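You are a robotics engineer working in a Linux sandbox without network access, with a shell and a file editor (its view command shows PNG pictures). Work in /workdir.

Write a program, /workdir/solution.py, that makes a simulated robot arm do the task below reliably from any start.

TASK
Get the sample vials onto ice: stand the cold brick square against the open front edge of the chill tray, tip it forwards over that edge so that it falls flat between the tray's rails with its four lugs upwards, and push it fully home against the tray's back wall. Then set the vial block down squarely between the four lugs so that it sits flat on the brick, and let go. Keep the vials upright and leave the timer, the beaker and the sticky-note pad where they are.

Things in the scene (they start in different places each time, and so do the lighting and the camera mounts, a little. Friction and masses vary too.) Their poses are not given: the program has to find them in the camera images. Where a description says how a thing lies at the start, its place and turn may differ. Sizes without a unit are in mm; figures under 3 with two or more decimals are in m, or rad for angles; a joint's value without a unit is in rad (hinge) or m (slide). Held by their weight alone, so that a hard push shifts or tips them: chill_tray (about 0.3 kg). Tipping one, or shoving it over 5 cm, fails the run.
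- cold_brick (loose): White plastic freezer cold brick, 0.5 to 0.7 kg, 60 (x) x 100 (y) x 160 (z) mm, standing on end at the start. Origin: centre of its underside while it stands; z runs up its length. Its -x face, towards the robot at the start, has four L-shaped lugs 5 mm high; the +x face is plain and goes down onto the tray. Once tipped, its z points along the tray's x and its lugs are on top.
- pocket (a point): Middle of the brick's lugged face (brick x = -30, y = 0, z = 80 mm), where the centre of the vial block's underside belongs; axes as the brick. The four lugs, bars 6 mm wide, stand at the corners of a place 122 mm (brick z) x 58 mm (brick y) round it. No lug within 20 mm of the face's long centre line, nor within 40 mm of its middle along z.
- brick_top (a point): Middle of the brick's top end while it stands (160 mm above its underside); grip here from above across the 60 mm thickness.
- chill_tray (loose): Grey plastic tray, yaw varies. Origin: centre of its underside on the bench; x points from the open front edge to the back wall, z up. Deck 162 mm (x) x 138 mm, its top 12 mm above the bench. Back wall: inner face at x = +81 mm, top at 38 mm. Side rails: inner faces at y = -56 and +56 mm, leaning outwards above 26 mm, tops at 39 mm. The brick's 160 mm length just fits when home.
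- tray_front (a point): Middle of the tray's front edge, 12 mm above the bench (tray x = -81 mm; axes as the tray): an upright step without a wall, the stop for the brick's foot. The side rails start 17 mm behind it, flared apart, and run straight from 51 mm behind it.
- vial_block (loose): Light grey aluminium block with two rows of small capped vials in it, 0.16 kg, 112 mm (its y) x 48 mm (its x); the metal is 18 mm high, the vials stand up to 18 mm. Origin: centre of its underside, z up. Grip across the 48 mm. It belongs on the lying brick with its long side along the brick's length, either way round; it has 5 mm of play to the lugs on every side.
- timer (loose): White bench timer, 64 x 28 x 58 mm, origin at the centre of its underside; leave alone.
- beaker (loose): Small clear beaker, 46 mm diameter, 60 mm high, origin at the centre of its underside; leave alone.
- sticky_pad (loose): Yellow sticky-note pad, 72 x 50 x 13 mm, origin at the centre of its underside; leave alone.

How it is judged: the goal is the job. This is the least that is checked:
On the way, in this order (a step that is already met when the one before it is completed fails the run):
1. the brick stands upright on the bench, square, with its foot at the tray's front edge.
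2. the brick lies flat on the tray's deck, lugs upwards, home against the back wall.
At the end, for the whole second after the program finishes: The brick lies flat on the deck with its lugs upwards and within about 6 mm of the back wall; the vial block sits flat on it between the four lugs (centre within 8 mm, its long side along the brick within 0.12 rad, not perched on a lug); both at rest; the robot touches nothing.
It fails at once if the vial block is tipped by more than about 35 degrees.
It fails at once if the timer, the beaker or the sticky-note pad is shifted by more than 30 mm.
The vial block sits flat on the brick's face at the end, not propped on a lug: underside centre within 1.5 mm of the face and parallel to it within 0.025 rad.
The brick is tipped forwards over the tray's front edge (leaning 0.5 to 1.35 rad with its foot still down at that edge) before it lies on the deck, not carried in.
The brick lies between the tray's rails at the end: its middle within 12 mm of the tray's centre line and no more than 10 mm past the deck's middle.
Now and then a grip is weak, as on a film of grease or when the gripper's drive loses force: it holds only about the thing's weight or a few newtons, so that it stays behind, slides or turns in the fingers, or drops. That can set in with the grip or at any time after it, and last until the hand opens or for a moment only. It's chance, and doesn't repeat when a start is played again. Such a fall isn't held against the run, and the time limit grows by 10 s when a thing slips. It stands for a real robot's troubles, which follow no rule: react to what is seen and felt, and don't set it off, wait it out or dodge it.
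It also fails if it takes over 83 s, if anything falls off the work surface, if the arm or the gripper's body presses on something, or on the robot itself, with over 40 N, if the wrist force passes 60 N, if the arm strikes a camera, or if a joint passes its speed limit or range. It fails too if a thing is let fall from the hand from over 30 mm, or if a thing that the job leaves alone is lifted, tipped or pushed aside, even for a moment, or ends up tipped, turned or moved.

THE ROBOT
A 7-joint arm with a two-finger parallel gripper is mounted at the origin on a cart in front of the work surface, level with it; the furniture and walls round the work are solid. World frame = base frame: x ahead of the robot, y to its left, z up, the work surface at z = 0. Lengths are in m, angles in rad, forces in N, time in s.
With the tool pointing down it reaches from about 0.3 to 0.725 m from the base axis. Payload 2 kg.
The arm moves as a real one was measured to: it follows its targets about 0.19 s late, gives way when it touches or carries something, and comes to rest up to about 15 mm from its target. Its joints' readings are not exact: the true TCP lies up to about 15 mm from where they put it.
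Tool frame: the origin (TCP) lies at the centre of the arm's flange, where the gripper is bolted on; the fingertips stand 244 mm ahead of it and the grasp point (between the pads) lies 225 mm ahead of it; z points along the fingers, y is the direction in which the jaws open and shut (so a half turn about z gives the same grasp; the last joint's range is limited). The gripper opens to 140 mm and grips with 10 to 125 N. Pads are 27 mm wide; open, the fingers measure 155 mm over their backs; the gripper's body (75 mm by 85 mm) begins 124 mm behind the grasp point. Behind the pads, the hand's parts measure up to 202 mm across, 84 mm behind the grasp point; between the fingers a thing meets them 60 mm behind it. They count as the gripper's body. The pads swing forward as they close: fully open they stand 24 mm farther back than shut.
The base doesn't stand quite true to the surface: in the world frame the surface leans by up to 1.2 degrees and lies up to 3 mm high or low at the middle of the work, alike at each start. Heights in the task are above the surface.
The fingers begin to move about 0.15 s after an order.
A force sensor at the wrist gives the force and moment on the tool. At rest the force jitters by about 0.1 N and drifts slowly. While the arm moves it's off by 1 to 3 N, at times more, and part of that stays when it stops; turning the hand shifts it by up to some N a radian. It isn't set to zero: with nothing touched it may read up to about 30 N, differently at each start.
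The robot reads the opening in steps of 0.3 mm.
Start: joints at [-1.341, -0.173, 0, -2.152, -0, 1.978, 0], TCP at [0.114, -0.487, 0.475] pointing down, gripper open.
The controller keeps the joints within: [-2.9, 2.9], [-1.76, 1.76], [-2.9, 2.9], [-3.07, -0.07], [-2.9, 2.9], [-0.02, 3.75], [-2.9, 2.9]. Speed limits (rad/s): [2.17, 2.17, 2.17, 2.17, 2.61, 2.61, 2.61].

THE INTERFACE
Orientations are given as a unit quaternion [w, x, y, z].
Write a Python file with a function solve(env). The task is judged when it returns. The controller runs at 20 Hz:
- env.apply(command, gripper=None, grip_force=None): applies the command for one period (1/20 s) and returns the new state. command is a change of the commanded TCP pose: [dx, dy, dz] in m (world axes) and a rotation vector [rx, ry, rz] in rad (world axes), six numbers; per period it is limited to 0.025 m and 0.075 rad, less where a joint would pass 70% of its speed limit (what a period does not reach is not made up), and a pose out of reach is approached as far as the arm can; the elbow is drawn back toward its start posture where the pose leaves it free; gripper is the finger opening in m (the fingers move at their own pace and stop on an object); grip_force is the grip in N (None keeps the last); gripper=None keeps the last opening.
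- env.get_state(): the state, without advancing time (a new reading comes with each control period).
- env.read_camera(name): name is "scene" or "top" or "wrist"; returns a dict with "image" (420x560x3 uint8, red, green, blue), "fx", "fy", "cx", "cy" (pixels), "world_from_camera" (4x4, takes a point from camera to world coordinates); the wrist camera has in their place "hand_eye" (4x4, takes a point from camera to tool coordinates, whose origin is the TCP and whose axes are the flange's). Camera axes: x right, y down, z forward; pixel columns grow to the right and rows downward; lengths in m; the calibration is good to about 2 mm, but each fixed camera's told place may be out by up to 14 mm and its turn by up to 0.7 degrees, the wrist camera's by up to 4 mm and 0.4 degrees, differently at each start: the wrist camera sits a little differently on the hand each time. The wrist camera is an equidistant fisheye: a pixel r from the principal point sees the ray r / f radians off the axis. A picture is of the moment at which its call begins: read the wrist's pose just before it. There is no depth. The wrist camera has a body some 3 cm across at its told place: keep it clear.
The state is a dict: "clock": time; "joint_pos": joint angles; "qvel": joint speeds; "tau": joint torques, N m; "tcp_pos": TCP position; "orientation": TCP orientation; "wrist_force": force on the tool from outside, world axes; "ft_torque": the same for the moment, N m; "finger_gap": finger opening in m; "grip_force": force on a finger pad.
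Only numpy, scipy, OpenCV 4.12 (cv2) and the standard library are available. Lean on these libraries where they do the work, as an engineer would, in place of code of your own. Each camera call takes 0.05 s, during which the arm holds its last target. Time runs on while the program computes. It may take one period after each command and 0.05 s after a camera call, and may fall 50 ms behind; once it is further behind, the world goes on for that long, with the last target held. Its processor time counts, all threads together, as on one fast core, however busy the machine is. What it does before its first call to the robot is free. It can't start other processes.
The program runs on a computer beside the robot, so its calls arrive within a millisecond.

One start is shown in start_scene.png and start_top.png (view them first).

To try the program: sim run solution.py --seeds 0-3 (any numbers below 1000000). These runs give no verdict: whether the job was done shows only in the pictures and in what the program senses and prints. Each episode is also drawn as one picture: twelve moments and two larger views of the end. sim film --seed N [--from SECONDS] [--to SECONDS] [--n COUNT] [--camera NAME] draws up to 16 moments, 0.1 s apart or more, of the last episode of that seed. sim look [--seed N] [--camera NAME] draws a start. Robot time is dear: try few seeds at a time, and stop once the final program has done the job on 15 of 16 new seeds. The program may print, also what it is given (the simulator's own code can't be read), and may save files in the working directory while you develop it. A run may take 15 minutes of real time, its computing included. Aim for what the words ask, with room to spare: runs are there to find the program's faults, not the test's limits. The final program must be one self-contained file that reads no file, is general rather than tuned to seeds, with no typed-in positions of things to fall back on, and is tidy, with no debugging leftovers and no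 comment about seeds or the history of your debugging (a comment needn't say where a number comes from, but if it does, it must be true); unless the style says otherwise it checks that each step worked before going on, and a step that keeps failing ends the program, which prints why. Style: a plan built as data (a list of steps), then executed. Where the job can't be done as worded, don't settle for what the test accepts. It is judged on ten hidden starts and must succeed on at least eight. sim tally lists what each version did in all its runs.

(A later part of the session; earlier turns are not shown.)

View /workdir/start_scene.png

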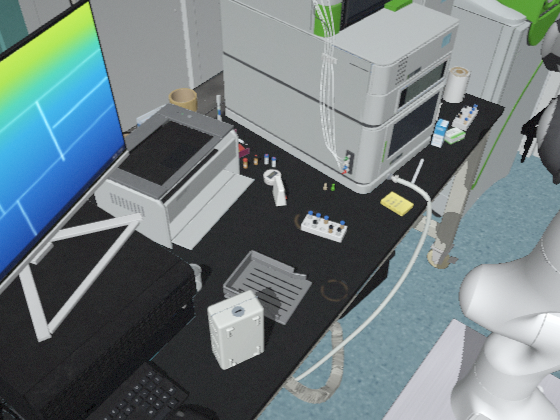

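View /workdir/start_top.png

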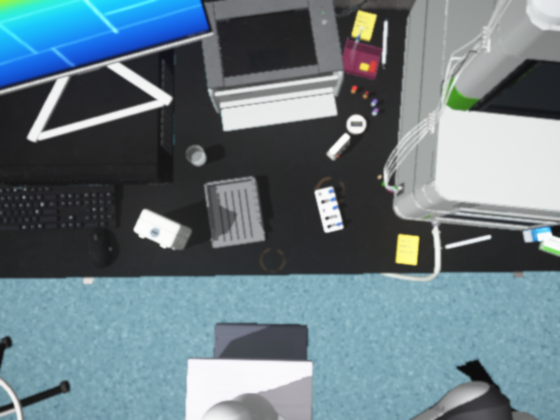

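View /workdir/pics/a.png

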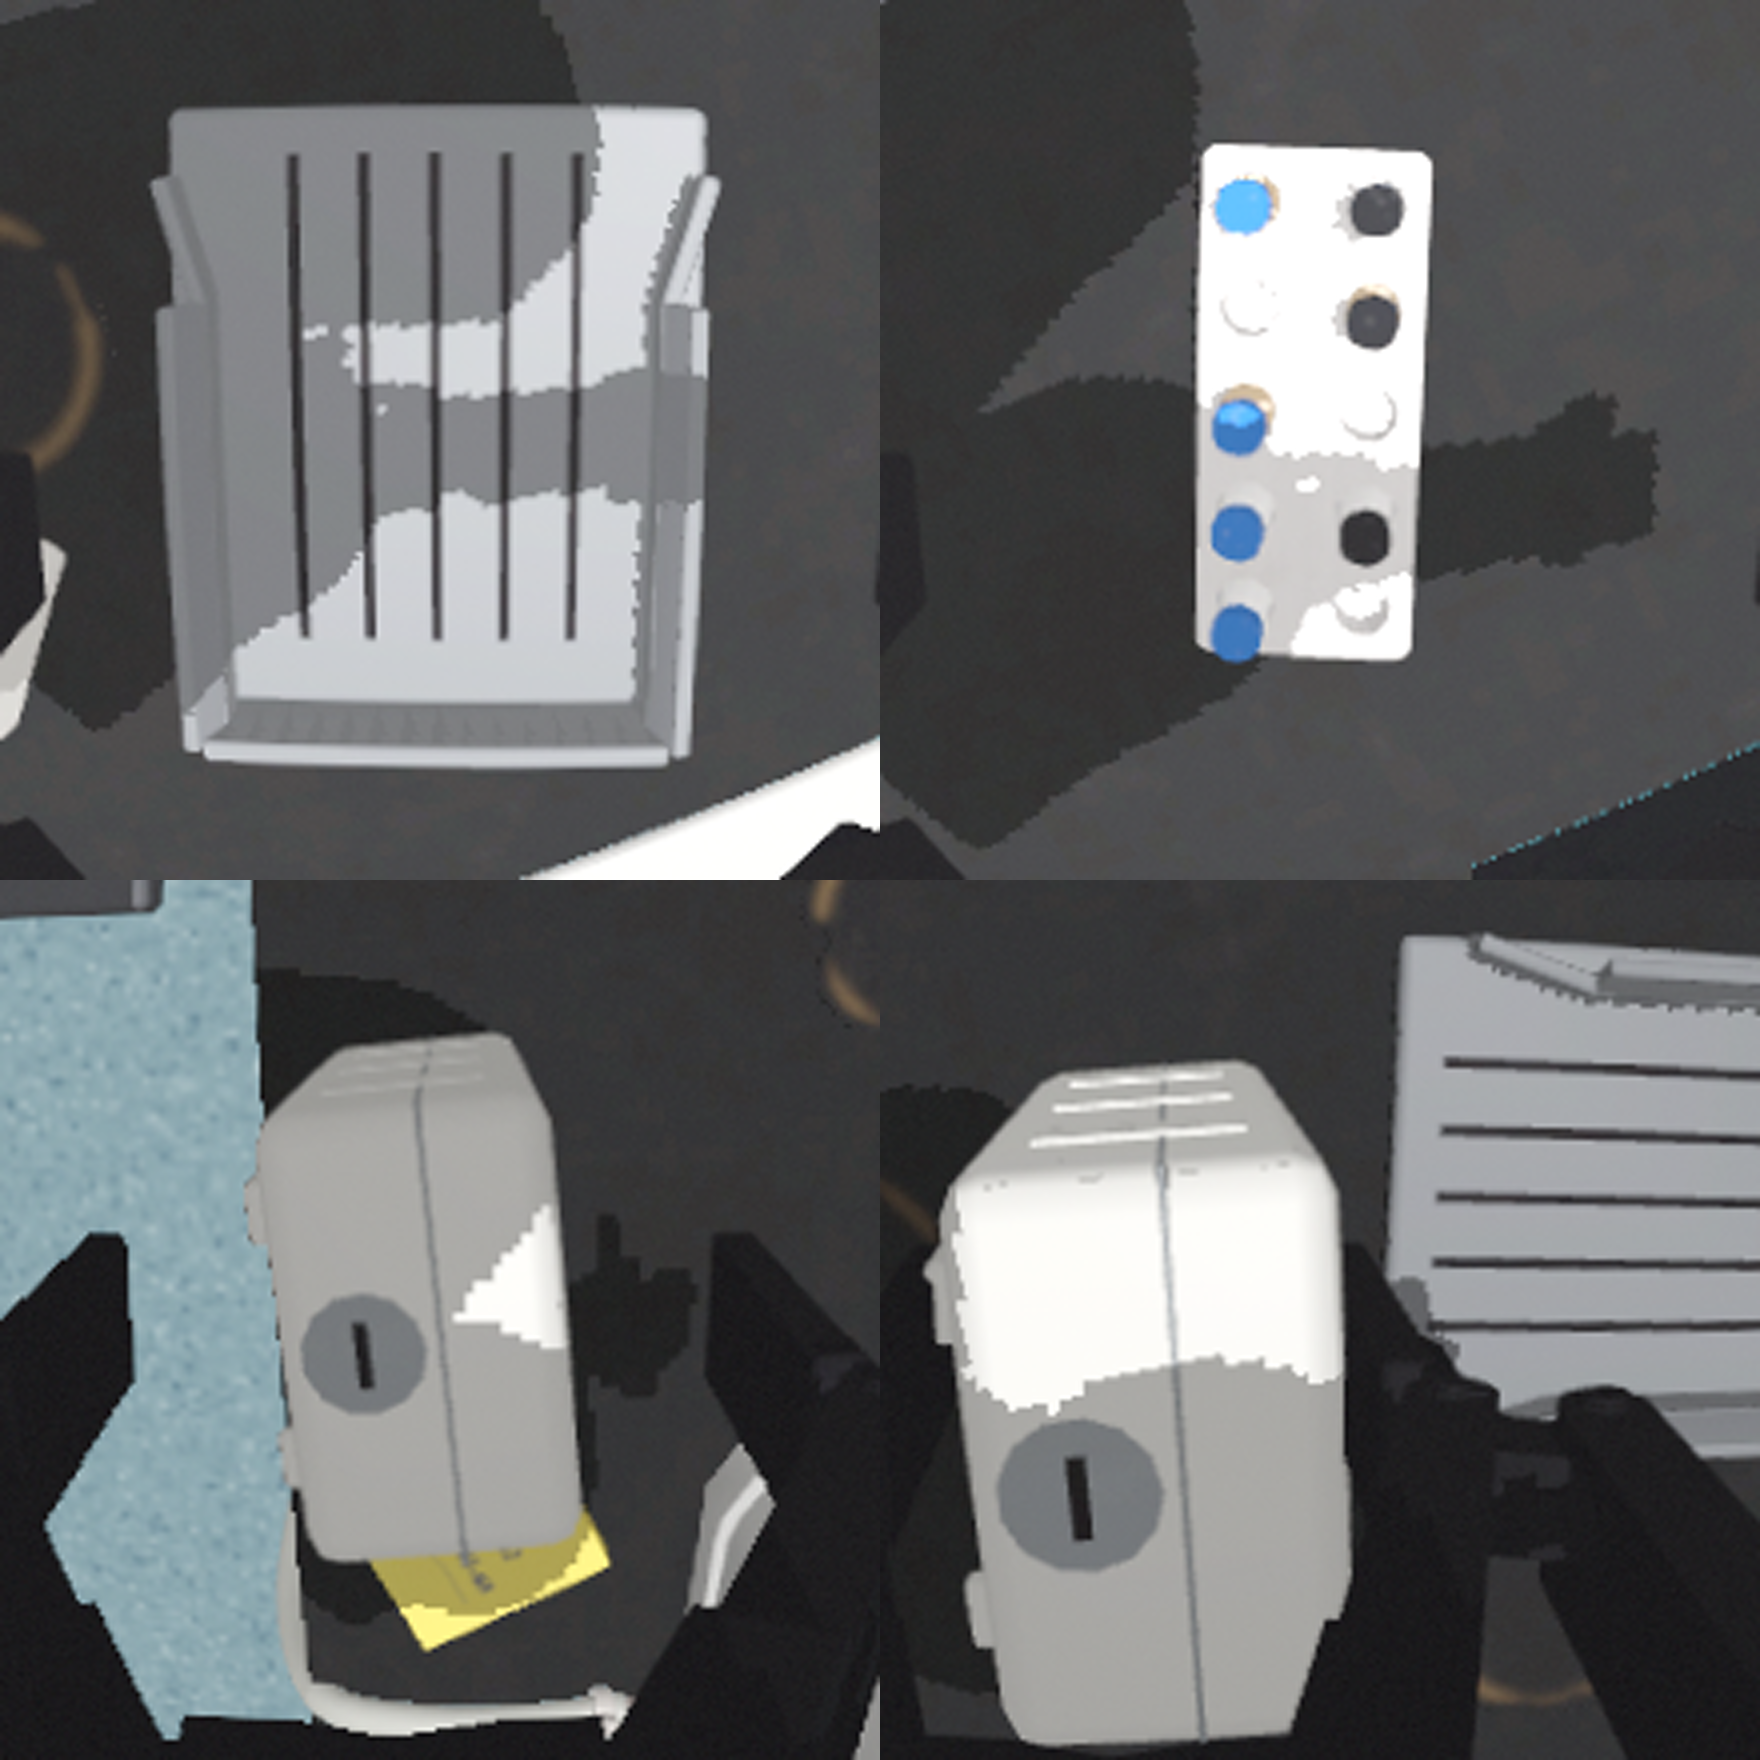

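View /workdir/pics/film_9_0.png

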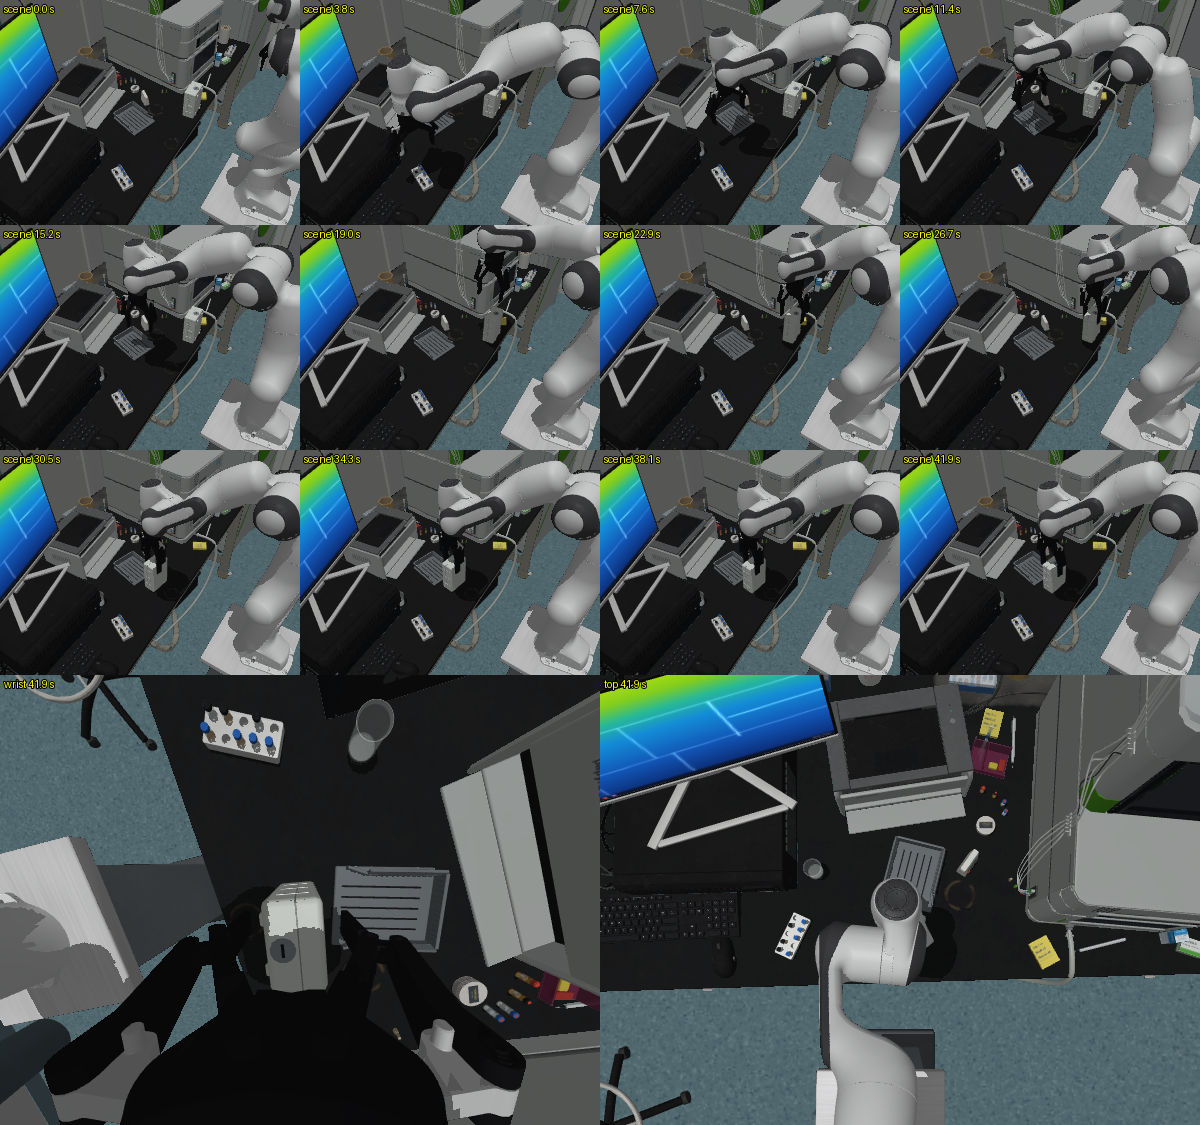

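```bash
cd /workdir; cat > f.py <<'E'
import pickle,glob,cv2,numpy as np
D=[pickle.load(open(f,'rb')) for f in sorted(glob.glob('data/cap_*.pkl'))]
def proj(c,P):
    T=np.linalg.inv(c['hand_eye']);Q=P@T[:3,:3].T+T[:3,3];r=np.hypot(Q[:,0],Q[:,1]);th=np.arctan2(r,Q[:,2])
    return Q[:,:2]/r[:,None]*th[:,None]*c['fx']+[c['cx'],c['cy']]
out=[]
for d in D:
    c=d['wrist'];im=cv2.resize(c['image'][:,:,::-1],None,fx=4,fy=4,interpolation=cv2.INTER_CUBIC)
    im=(255*(im/255.)**.6).astype('u1')
    P=np.array([[x,s*y,z] for s in(-1,1) for x in(-.0135,.0135) for y in (.07,.0775) for z in (.22,.155)])
    for u in proj(c,P): cv2.circle(im,tuple(((u+.5)*4-.5).round().astype(int)),3,(0,0,255),-1)
    out.append(np.hstack([im[880:1300,320:740],im[880:1300,1400:1820]]))
cv2.imwrite('pics/a.png',np.vstack([np.hstack(out[i:i+2]) for i in range(0,8,2)]))
E
python3 f.py
```

View /workdir/pics/a.png

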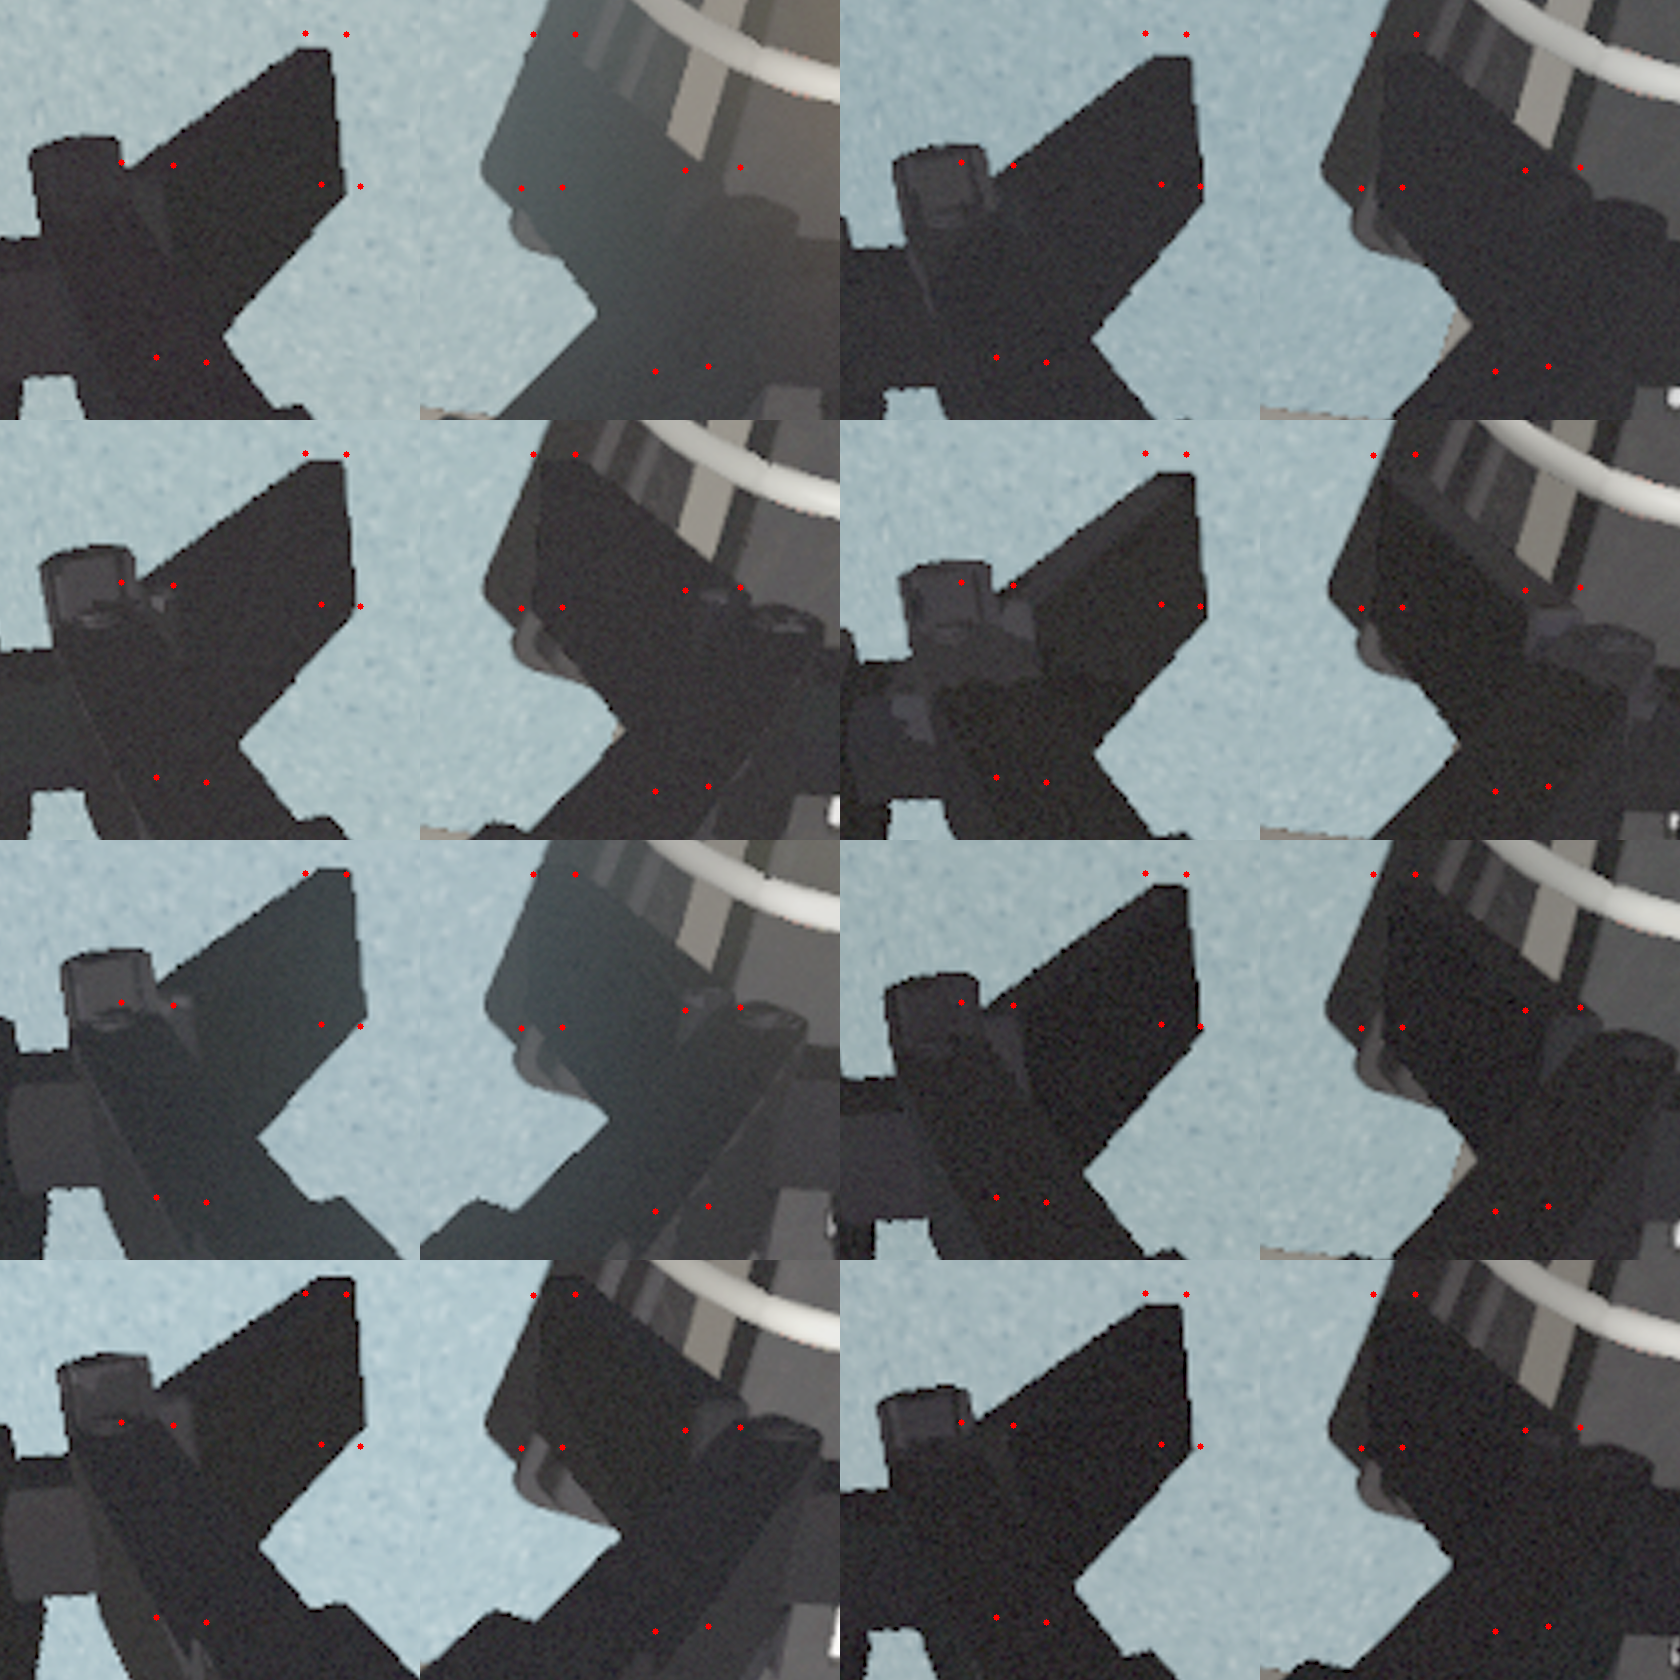

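```bash
cd /workdir; mkdir -p src; cat > src/a_vision.py <<'E'
"""Get the sample vials onto ice.

The fixed top camera gives rough places. Everything finer comes from fitting models of the
things to the wrist camera's pictures, with the carried thing and its goal seen through the same
camera so that the errors of the arm and of the camera mount cancel. PLAN, at the end of the
file, lists the steps. Units: m, rad, N, s. A pose is a 4x4 matrix.
"""
from collections import Counter, deque, namedtuple
from itertools import product

import cv2
import numpy as np
from scipy.optimize import least_squares
from scipy.spatial.transform import Rotation

cv2.setNumThreads(1)

BRICK_SIZE = np.array([0.060, 0.100, 0.160])
BLOCK_SIZE = np.array([0.048, 0.112, 0.018])
VIAL_TOP = 0.036
CAP_RADIUS = 0.0047
LUG_HEIGHT = 0.005
TRAY_HALF_LENGTH, TRAY_HALF_WIDTH, DECK_HEIGHT = 0.081, 0.069, 0.012

FINGER_LENGTH = 0.244
PAD_HALF_WIDTH, PAD_THICKNESS, PAD_LENGTH = 0.0135, 0.006, 0.065
MAX_GAP = 0.140

X, Y, Z = np.eye(3)


class StepFailed(Exception):
    """A step did not have the effect it should have had."""


def require(condition, complaint):
    if not condition:
        raise StepFailed(complaint)


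# ---------------------------------------------------------------- geometry

def pose(position=(0, 0, 0), rotvec=(0, 0, 0)):
    matrix = np.eye(4)
    matrix[:3, :3] = cv2.Rodrigues(np.array(rotvec, float))[0]
    matrix[:3, 3] = position
    return matrix


def flat_pose(position, yaw):
    return pose(position, yaw * Z)


def transform(matrix, points):
    return np.asarray(points) @ matrix[:3, :3].T + matrix[:3, 3]


def relative(base, other):
    """The pose `other` as seen from the pose `base`."""
    return np.linalg.solve(base, other)


def rotvec_between(start, end):
    return Rotation.from_matrix(end[:3, :3] @ start[:3, :3].T).as_rotvec()


def heading(axis):
    return np.arctan2(axis[1], axis[0])


def wrap(angle, period=2 * np.pi):
    return (angle + period / 2) % period - period / 2


def unit(vectors):
    return vectors / np.linalg.norm(vectors, axis=-1, keepdims=True)


def tip_reach(gap):
    """Distance from the flange to the fingertips, which swing on 0.1 m links."""
    return FINGER_LENGTH - 0.1 + np.sqrt(0.1 ** 2 - (gap / 2 - 0.005) ** 2)


Box = namedtuple("Box", "pose low high")


def behind_boxes(points, eye, boxes):
    """Which of the points are hidden from the eye by one of the boxes."""
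    hidden = np.zeros(len(points), bool)
    for box in boxes:
        to_box = np.linalg.inv(box.pose)
        origin = transform(to_box, eye)
        rays = transform(to_box, points) - origin + 1e-12
        cuts = np.array([(box.low - origin) / rays, (box.high - origin) / rays])
        enter, leave = cuts.min(0).max(1), cuts.max(0).min(1)
        hidden |= (enter < leave) & (enter < 1) & (leave > 0)
    return hidden


# ---------------------------------------------------------------- models
# A model maps the eye's place in the thing's frame to the marks to look for. A mark is a row:
# point (3), direction along the mark (3), direction to the darker side (3, zero for a thin
# dark line).

def marks_along(start, end, to_dark=(0, 0, 0), spacing=0.005):
    start, end = np.array(start, float), np.array(end, float)
    count = max(2, round(np.linalg.norm(end - start) / spacing))
    points = start + np.outer((np.arange(count) + 0.5) / count, end - start)
    return np.c_[points, np.tile(np.r_[unit(end - start), to_dark], (count, 1))]


def marks_on_dark_disc(centre, radius, count):
    angles = np.arange(count) * 2 * np.pi / count
    outward = np.c_[np.cos(angles), np.sin(angles), np.zeros(count)]
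    return np.c_[centre + radius * outward, np.cross(Z, outward), -outward]


def box_outline(low, high, radius, eye, spacing=0.005):
    """Marks on the silhouette of a light box whose edges are rounded to `radius`."""
    corners = np.array([low, high]) + [[radius], [-radius]]
    marks = [np.empty((0, 9))]
    for axis, side_a, side_b in product(range(3), (0, 1), (0, 1)):
        a, b = (axis + 1) % 3, (axis + 2) % 3
        ends = corners.copy()
        ends[:, a], ends[:, b] = corners[side_a, a], corners[side_b, b]
        signs = np.array([2 * side_a - 1, 2 * side_b - 1])
        sight = (eye - ends[0])[[a, b]] * signs
        if sight[0] * sight[1] >= 0:
            continue
        normal = np.zeros(3)
        normal[[a, b]] = unit(np.abs(sight[::-1])) * signs
        marks.append(marks_along(*(ends + radius * normal), normal, spacing))
    return np.vstack(marks)


def brick_body(frame):
    return Box(frame, BRICK_SIZE * (-0.5, -0.5, 0), BRICK_SIZE * (0.5, 0.5, 1))


def block_body(frame):
    return Box(frame, BLOCK_SIZE * (-0.5, -0.5, 0), np.r_[BLOCK_SIZE[:2] / 2, VIAL_TOP])


def brick_model(eye):
    _, low, high = brick_body(None)
    return box_outline(low, high, 0.006, eye)


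def block_outline_model(eye):
    return box_outline(BLOCK_SIZE * (-0.5, -0.5, 0), BLOCK_SIZE * (0.5, 0.5, 1), 0.0005, eye, 0.004)


VIAL_CAPS = np.vstack([marks_on_dark_disc((x, y, VIAL_TOP), CAP_RADIUS, 8)
                       for x, y in product((-0.012, 0.012), np.arange(-2, 3) * 0.021)])


def block_model(eye):
    return np.vstack([block_outline_model(eye), VIAL_CAPS])


def tray_model(eye):
    front, width, deck = -TRAY_HALF_LENGTH, TRAY_HALF_WIDTH, DECK_HEIGHT
    marks = [marks_along((-0.068, y, deck), (0.062, y, deck), spacing=0.008)
             for y in np.arange(-2, 3) * 0.018]
    level = deck if eye[0] > front else 0.0
    marks.append(marks_along((front, 0.004 - width, level), (front, width - 0.004, level), -X, 0.003))
    marks.append(marks_along((0.085, -0.055, 0.038), (0.085, 0.055, 0.038), X))
    for side in (-1, 1):
        marks.append(marks_along((-0.028, side * 0.066, 0.038), (0.080, side * 0.066, 0.038), side * Y))
        level = deck if side * eye[1] < width else 0.0
        marks.append(marks_along((front + 0.003, side * width, level),
                                 (front + 0.015, side * width, level), side * Y, 0.003))
    return np.vstack(marks)


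def pad_boxes(frame, gap):
    reach = tip_reach(gap)
    low = np.array([-PAD_HALF_WIDTH, gap / 2, reach - PAD_LENGTH])
    high = np.array([PAD_HALF_WIDTH, gap / 2 + PAD_THICKNESS, reach])
    return [Box(frame @ flat_pose((0, 0, 0), turn), low, high) for turn in (0, np.pi)]


def hand_boxes(frame, gap):
    """Boxes a little larger than the parts of the hand that the wrist camera sees."""
    knuckle = tip_reach(gap) - PAD_LENGTH + 0.012
    boxes = [Box(frame, np.array([-0.038, -0.065, 0.05]), np.array([0.038, 0.065, 0.097]))]
    for pad in pad_boxes(frame, gap):
        boxes.append(Box(pad.pose, pad.low - 0.002, pad.high + (0.002, 0.004, 0.002)))
        boxes.append(Box(pad.pose, np.array([-0.021, gap / 2, 0.09]), np.array([0.021, gap / 2 + 0.04, knuckle])))
        boxes.append(Box(pad.pose, np.array([-0.021, min(gap / 2, 0.02), 0.09]), np.array([0.021, 0.1, 0.135])))
    return boxes


def pads_model(gap):
    """The free ends of the two black pads, in the tool's frame."""
    def model(eye):
        marks = []
        for pad in pad_boxes(np.eye(4), gap):
            turn = pad.pose[:3, :3]
            outline = box_outline(pad.low + 0.025 * Z, pad.high, 0.0, eye @ turn, 0.002)
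            outline = outline[outline[:, 2] > pad.low[2] + 0.026]
            marks.append(np.c_[outline[:, :3] @ turn.T, outline[:, 3:6] @ turn.T, -outline[:, 6:] @ turn.T])
        return np.vstack(marks)
    return model


# ---------------------------------------------------------------- seeing

Fit = namedtuple("Fit", "pose support")

ON_SURFACE = (0.02, 0.02, 0.01, 0.015, 0.015, 0.1)
IN_HAND = (0.02, 0.02, 0.02, 0.1, 0.1, 0.1)
LEVEL = (0.02, 0.02, 1e-4, 1e-3, 1e-3, 0.1)


class View:
    """A picture, the pose it was taken from, and the fitting of models to it."""

    MIN_CONTRAST = 0.12

    def __init__(self, shot, camera_pose, blockers=()):
        self.pose, self.blockers = camera_pose, list(blockers)
        self.from_world = np.linalg.inv(camera_pose)
        self.fisheye = "hand_eye" in shot
        self.focal = np.array([shot["fx"], shot["fy"]])
        self.centre = np.array([shot["cx"], shot["cy"]])
        red, green, blue = cv2.split(cv2.GaussianBlur(shot["image"].astype(np.float32), (0, 0), 0.7))
        low, high = np.minimum(np.minimum(red, green), blue), np.maximum(np.maximum(red, green), blue)
        self.whiteness = np.sqrt(np.maximum(low - 0.5 * (high - low), 0) + 20)

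    def project(self, points):
        local = transform(self.from_world, points)
        if self.fisheye:
            off_axis = np.linalg.norm(local[..., :2], axis=-1, keepdims=True) + 1e-12
            scale = np.arctan2(off_axis, local[..., 2:]) / off_axis
        else:
            scale = 1 / local[..., 2:]
        return local[..., :2] * scale * self.focal + self.centre

    def sample(self, pixels):
        return cv2.remap(self.whiteness, pixels.astype(np.float32), None, cv2.INTER_LINEAR,
                         borderMode=cv2.BORDER_REPLICATE)

    def visible_marks(self, model, frame, blockers):
        """Per visible mark: its point on the model, pixel, normal in the picture, and kind."""
        eye = self.pose[:3, 3]
        marks = model(transform(np.linalg.inv(frame), eye))
        points = transform(frame, marks[:, :3])
        pixels = self.project(points)
        along, to_dark = (self.project(points + 1e-3 * part @ frame[:3, :3].T) - pixels
                          for part in (marks[:, 3:6], marks[:, 6:]))
        normals = unit(along[:, ::-1] * (1, -1) + 1e-12)
        normals[(normals * to_dark).sum(1) < 0] *= -1
        keep = ((pixels > 3) & (pixels < np.array(self.whiteness.shape[::-1]) - 4)).all(1)
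        keep &= ~behind_boxes(points, eye, self.blockers + list(blockers))
        return marks[keep, :3], pixels[keep], normals[keep], ~marks[keep, 6:].any(1)

    def response(self, pixels, normals, is_line, offsets, step):
        """How strongly each mark shows at each of the offsets from its pixel."""
        places = pixels[:, None] + offsets
        across = step * normals[:, None]
        edge = (self.sample(places - across) - self.sample(places + across)) / 2
        if is_line.any():
            places, across = places[is_line], 2 * across[is_line]
            flanks = self.sample(places - across) + self.sample(places + across)
            edge[is_line] = (flanks / 2 - self.sample(places)) / 2
        return edge

    def search(self, model, guess, radius, blockers=()):
        """Slide the guess across the picture, by up to `radius` pixels, to where it fits best."""
        _, pixels, normals, is_line = self.visible_marks(model, guess, blockers)
        if len(pixels) == 0:
            return Fit(guess, 0.0)
        grid = np.arange(-radius, radius + 1, 2.0)
        shifts = np.stack(np.meshgrid(grid, grid), -1).reshape(-1, 2)
        scores = np.clip(self.response(pixels, normals, is_line, shifts, 1.5), -0.3, 1.0).mean(0)
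        middle = pixels.mean(0)
        centre = transform(guess, model(transform(np.linalg.inv(guess), self.pose[:3, 3]))[:, :3].mean(0))
        slopes = (self.project(centre + 1e-3 * np.array([X, Y])) - self.project(centre)).T / 1e-3
        return Fit(pose((*np.linalg.solve(slopes, shifts[scores.argmax()]), 0)) @ guess, scores.max())

    def match(self, model, frame, reach, blockers):
        """Pair the marks with the edges and lines found within `reach` pixels across them."""
        points, pixels, normals, is_line = self.visible_marks(model, frame, blockers)
        require(len(points) >= 15, "too little of the thing is in view")
        steps = np.arange(-reach, reach + 0.1, 0.5)
        strength = self.response(pixels, normals, is_line, steps[:, None] * normals[:, None], 1.0)
        before, middle, after = strength[:, :-2], strength[:, 1:-1], strength[:, 2:]
        peaks = np.where((middle > before) & (middle >= after), middle, 0)
        best = (np.arange(len(points)), (peaks * np.exp(-(steps[1:-1] / reach) ** 2)).argmax(1))
        found = peaks[best] > self.MIN_CONTRAST
        curvature = np.minimum(before[best] - 2 * middle[best] + after[best], -1e-6)
        offsets = steps[1:-1][best[1]] + 0.25 * (before[best] - after[best]) / curvature
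        targets = pixels + offsets[:, None] * normals
        weights = np.sqrt(np.minimum(peaks[best][found], 1.0))
        return points[found], targets[found], normals[found], weights, len(points)

    def fit(self, model, guess, spread, blockers=()):
        """Refine a pose. `spread` says how far it may stray from the guess (world axes);
        the fit's support is the share of the visible marks that ended up on an edge."""
        spread = np.array(spread)

        def varied(change):
            frame = pose(guess[:3, 3] + change[:3] * spread[:3], change[3:] * spread[3:])
            frame[:3, :3] = frame[:3, :3] @ guess[:3, :3]
            return frame

        def misses(change):
            return ((self.project(transform(varied(change), points)) - targets) * normals).sum(1)

        def residuals(change, tolerance):
            miss = misses(change) / tolerance
            softened = np.sign(miss) * np.sqrt(np.log1p(miss ** 2)) * tolerance
            return np.r_[weights * softened, change]

        change = np.zeros(6)
        for reach in (7, 4, 2.5):
            points, targets, normals, weights, visible = self.match(model, varied(change), reach, blockers)
            change = least_squares(residuals, change, args=(reach / 5,), method="lm", ftol=1e-4, max_nfev=100).x
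        return Fit(varied(change), np.count_nonzero(np.abs(misses(change)) < 1.0) / visible)

    def locate(self, model, guesses, radius, spread, blockers=()):
        start = max((self.search(model, guess, radius, blockers) for guess in guesses), key=lambda fit: fit.support)
        return self.fit(model, start.pose, spread, blockers)
E
cat > dbg.py <<'E'
import pickle,glob,cv2,numpy as np,time
from scipy.spatial.transform import Rotation
np.set_printoptions(precision=3,suppress=True,linewidth=200)
def tcp(s):
    T=np.eye(4);T[:3,:3]=Rotation.from_quat(s['orientation'],scalar_first=True).as_matrix();T[:3,3]=s['tcp_pos'];return T
def draw(V,view,img,items,size=200,k=4,centre=None):
    im=cv2.resize(img[:,:,::-1],None,fx=k,fy=k,interpolation=cv2.INTER_CUBIC);allp=[]
    for model,T,bl in items:
        p,px,n,l=view.visible_marks(model,T,bl);allp.append(px)
        for u in px: cv2.circle(im,tuple(((u+.5)*k-.5).round().astype(int)),2 if k>2 else 1,(0,0,255),-1)
    allp=np.vstack(allp)
    c=(allp.min(0)+allp.max(0))/2 if centre is None else np.array(centre)
    x=int(np.clip(c[0]-size/2,0,560-size))*k;y=int(np.clip(c[1]-size/2,0,420-size))*k
    return im[y:y+size*k,x:x+size*k].copy()
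def grid(ims,c):
    ims=list(ims)
    while len(ims)%c: ims.append(np.zeros_like(ims[0]))
    return np.vstack([np.hstack(ims[i:i+c]) for i in range(0,len(ims),c)])
def show(T): return '%s %s'%((T[:3,3]*1e3).round(1),Rotation.from_matrix(T[:3,:3]).as_rotvec().round(3))
E
cat > t1.py <<'E'
from dbg import *
import sys;sys.path.insert(0,'src')
import a_vision as V
from a_vision import *
log,shots=pickle.load(open('data/ex1.pkl','rb'));S={s[0]:s for s in shots}
out=[]
_,s,c=S['start'];c=c['wrist']
v=View(c,c['hand_eye']);m=pads_model(.14);f=v.locate(m,[np.eye(4)],10,(.003,.003,.002,.004,.004,.004));print(show(f.pose),f.support)
HE=np.linalg.inv(f.pose)@c['hand_eye']
def view(t):
    _,s,c=S[t];T=tcp(s);return View(c['wrist'],T@HE,hand_boxes(T,s['finger_gap'])),c['wrist']['image']
for t,m,g in [(t,tray_model,flat_pose((.65,-.075,0),-.24)) for t in('tray_hi','tray_lo','tray_side','brick_hi','brick_lo','brick_at')]+[(t,brick_model,flat_pose((.435,-.28,0),0)) for t in('brick_hi','brick_mid','brick_lo')]+[(t,block_model,flat_pose((.49,.23,0),1.57-.4)) for t in('block_hi','block_lo','tray_hi')]:
    t0=time.process_time();v,img=view(t);f=v.locate(m,[g],30,ON_SURFACE);print(t,show(f.pose),'%.2f'%f.support,'%.3f'%(time.process_time()-t0))
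    out.append(draw(V,v,img,[(m,f.pose,())],size=190,k=3))
cv2.imwrite('pics/a.png',grid(out,3))
E
OMP_NUM_THREADS=1 python3 t1.py
```

View /workdir/pics/a.png

```text
[ 1.7 -2.  -2.7] [-0.001  0.    -0.004] 0.9090909090909091
tray_hi [646.9 -89.    1.1] [-0.006 -0.003 -0.252] 1.00 0.040
tray_lo [645.7 -86.4   0.3] [-0.007 -0.007 -0.249] 1.00 0.035
tray_side [645.2 -86.8   3.2] [ 0.    -0.001 -0.25 ] 0.88 0.044
brick_hi [643.1 -94.   -5.5] [-0.016 -0.    -0.252] 0.98 0.042
brick_lo [643.7 -88.5  -5.8] [-0.012  0.002 -0.246] 0.98 0.036
brick_at [646.5 -85.9   1.2] [-0.007 -0.002 -0.246] 0.88 0.045
brick_hi [ 431.  -303.3   -1. ] [-0.011  0.008  0.088] 0.95 0.030
brick_mid [ 431.2 -301.5   -1.8] [-0.011  0.009  0.096] 0.97 0.030
brick_lo [ 431.7 -299.4   -1.1] [-0.008  0.008  0.091] 0.95 0.033
block_hi [493.9 219.9   4.1] [-0.012 -0.01   1.134] 0.73 0.038
block_lo [491.5 222.4   1.7] [-0.009 -0.004  1.138] 0.66 0.036
tray_hi [492.7 215.   -8.8] [ 0.005 -0.005  1.141] 0.65 0.035
```

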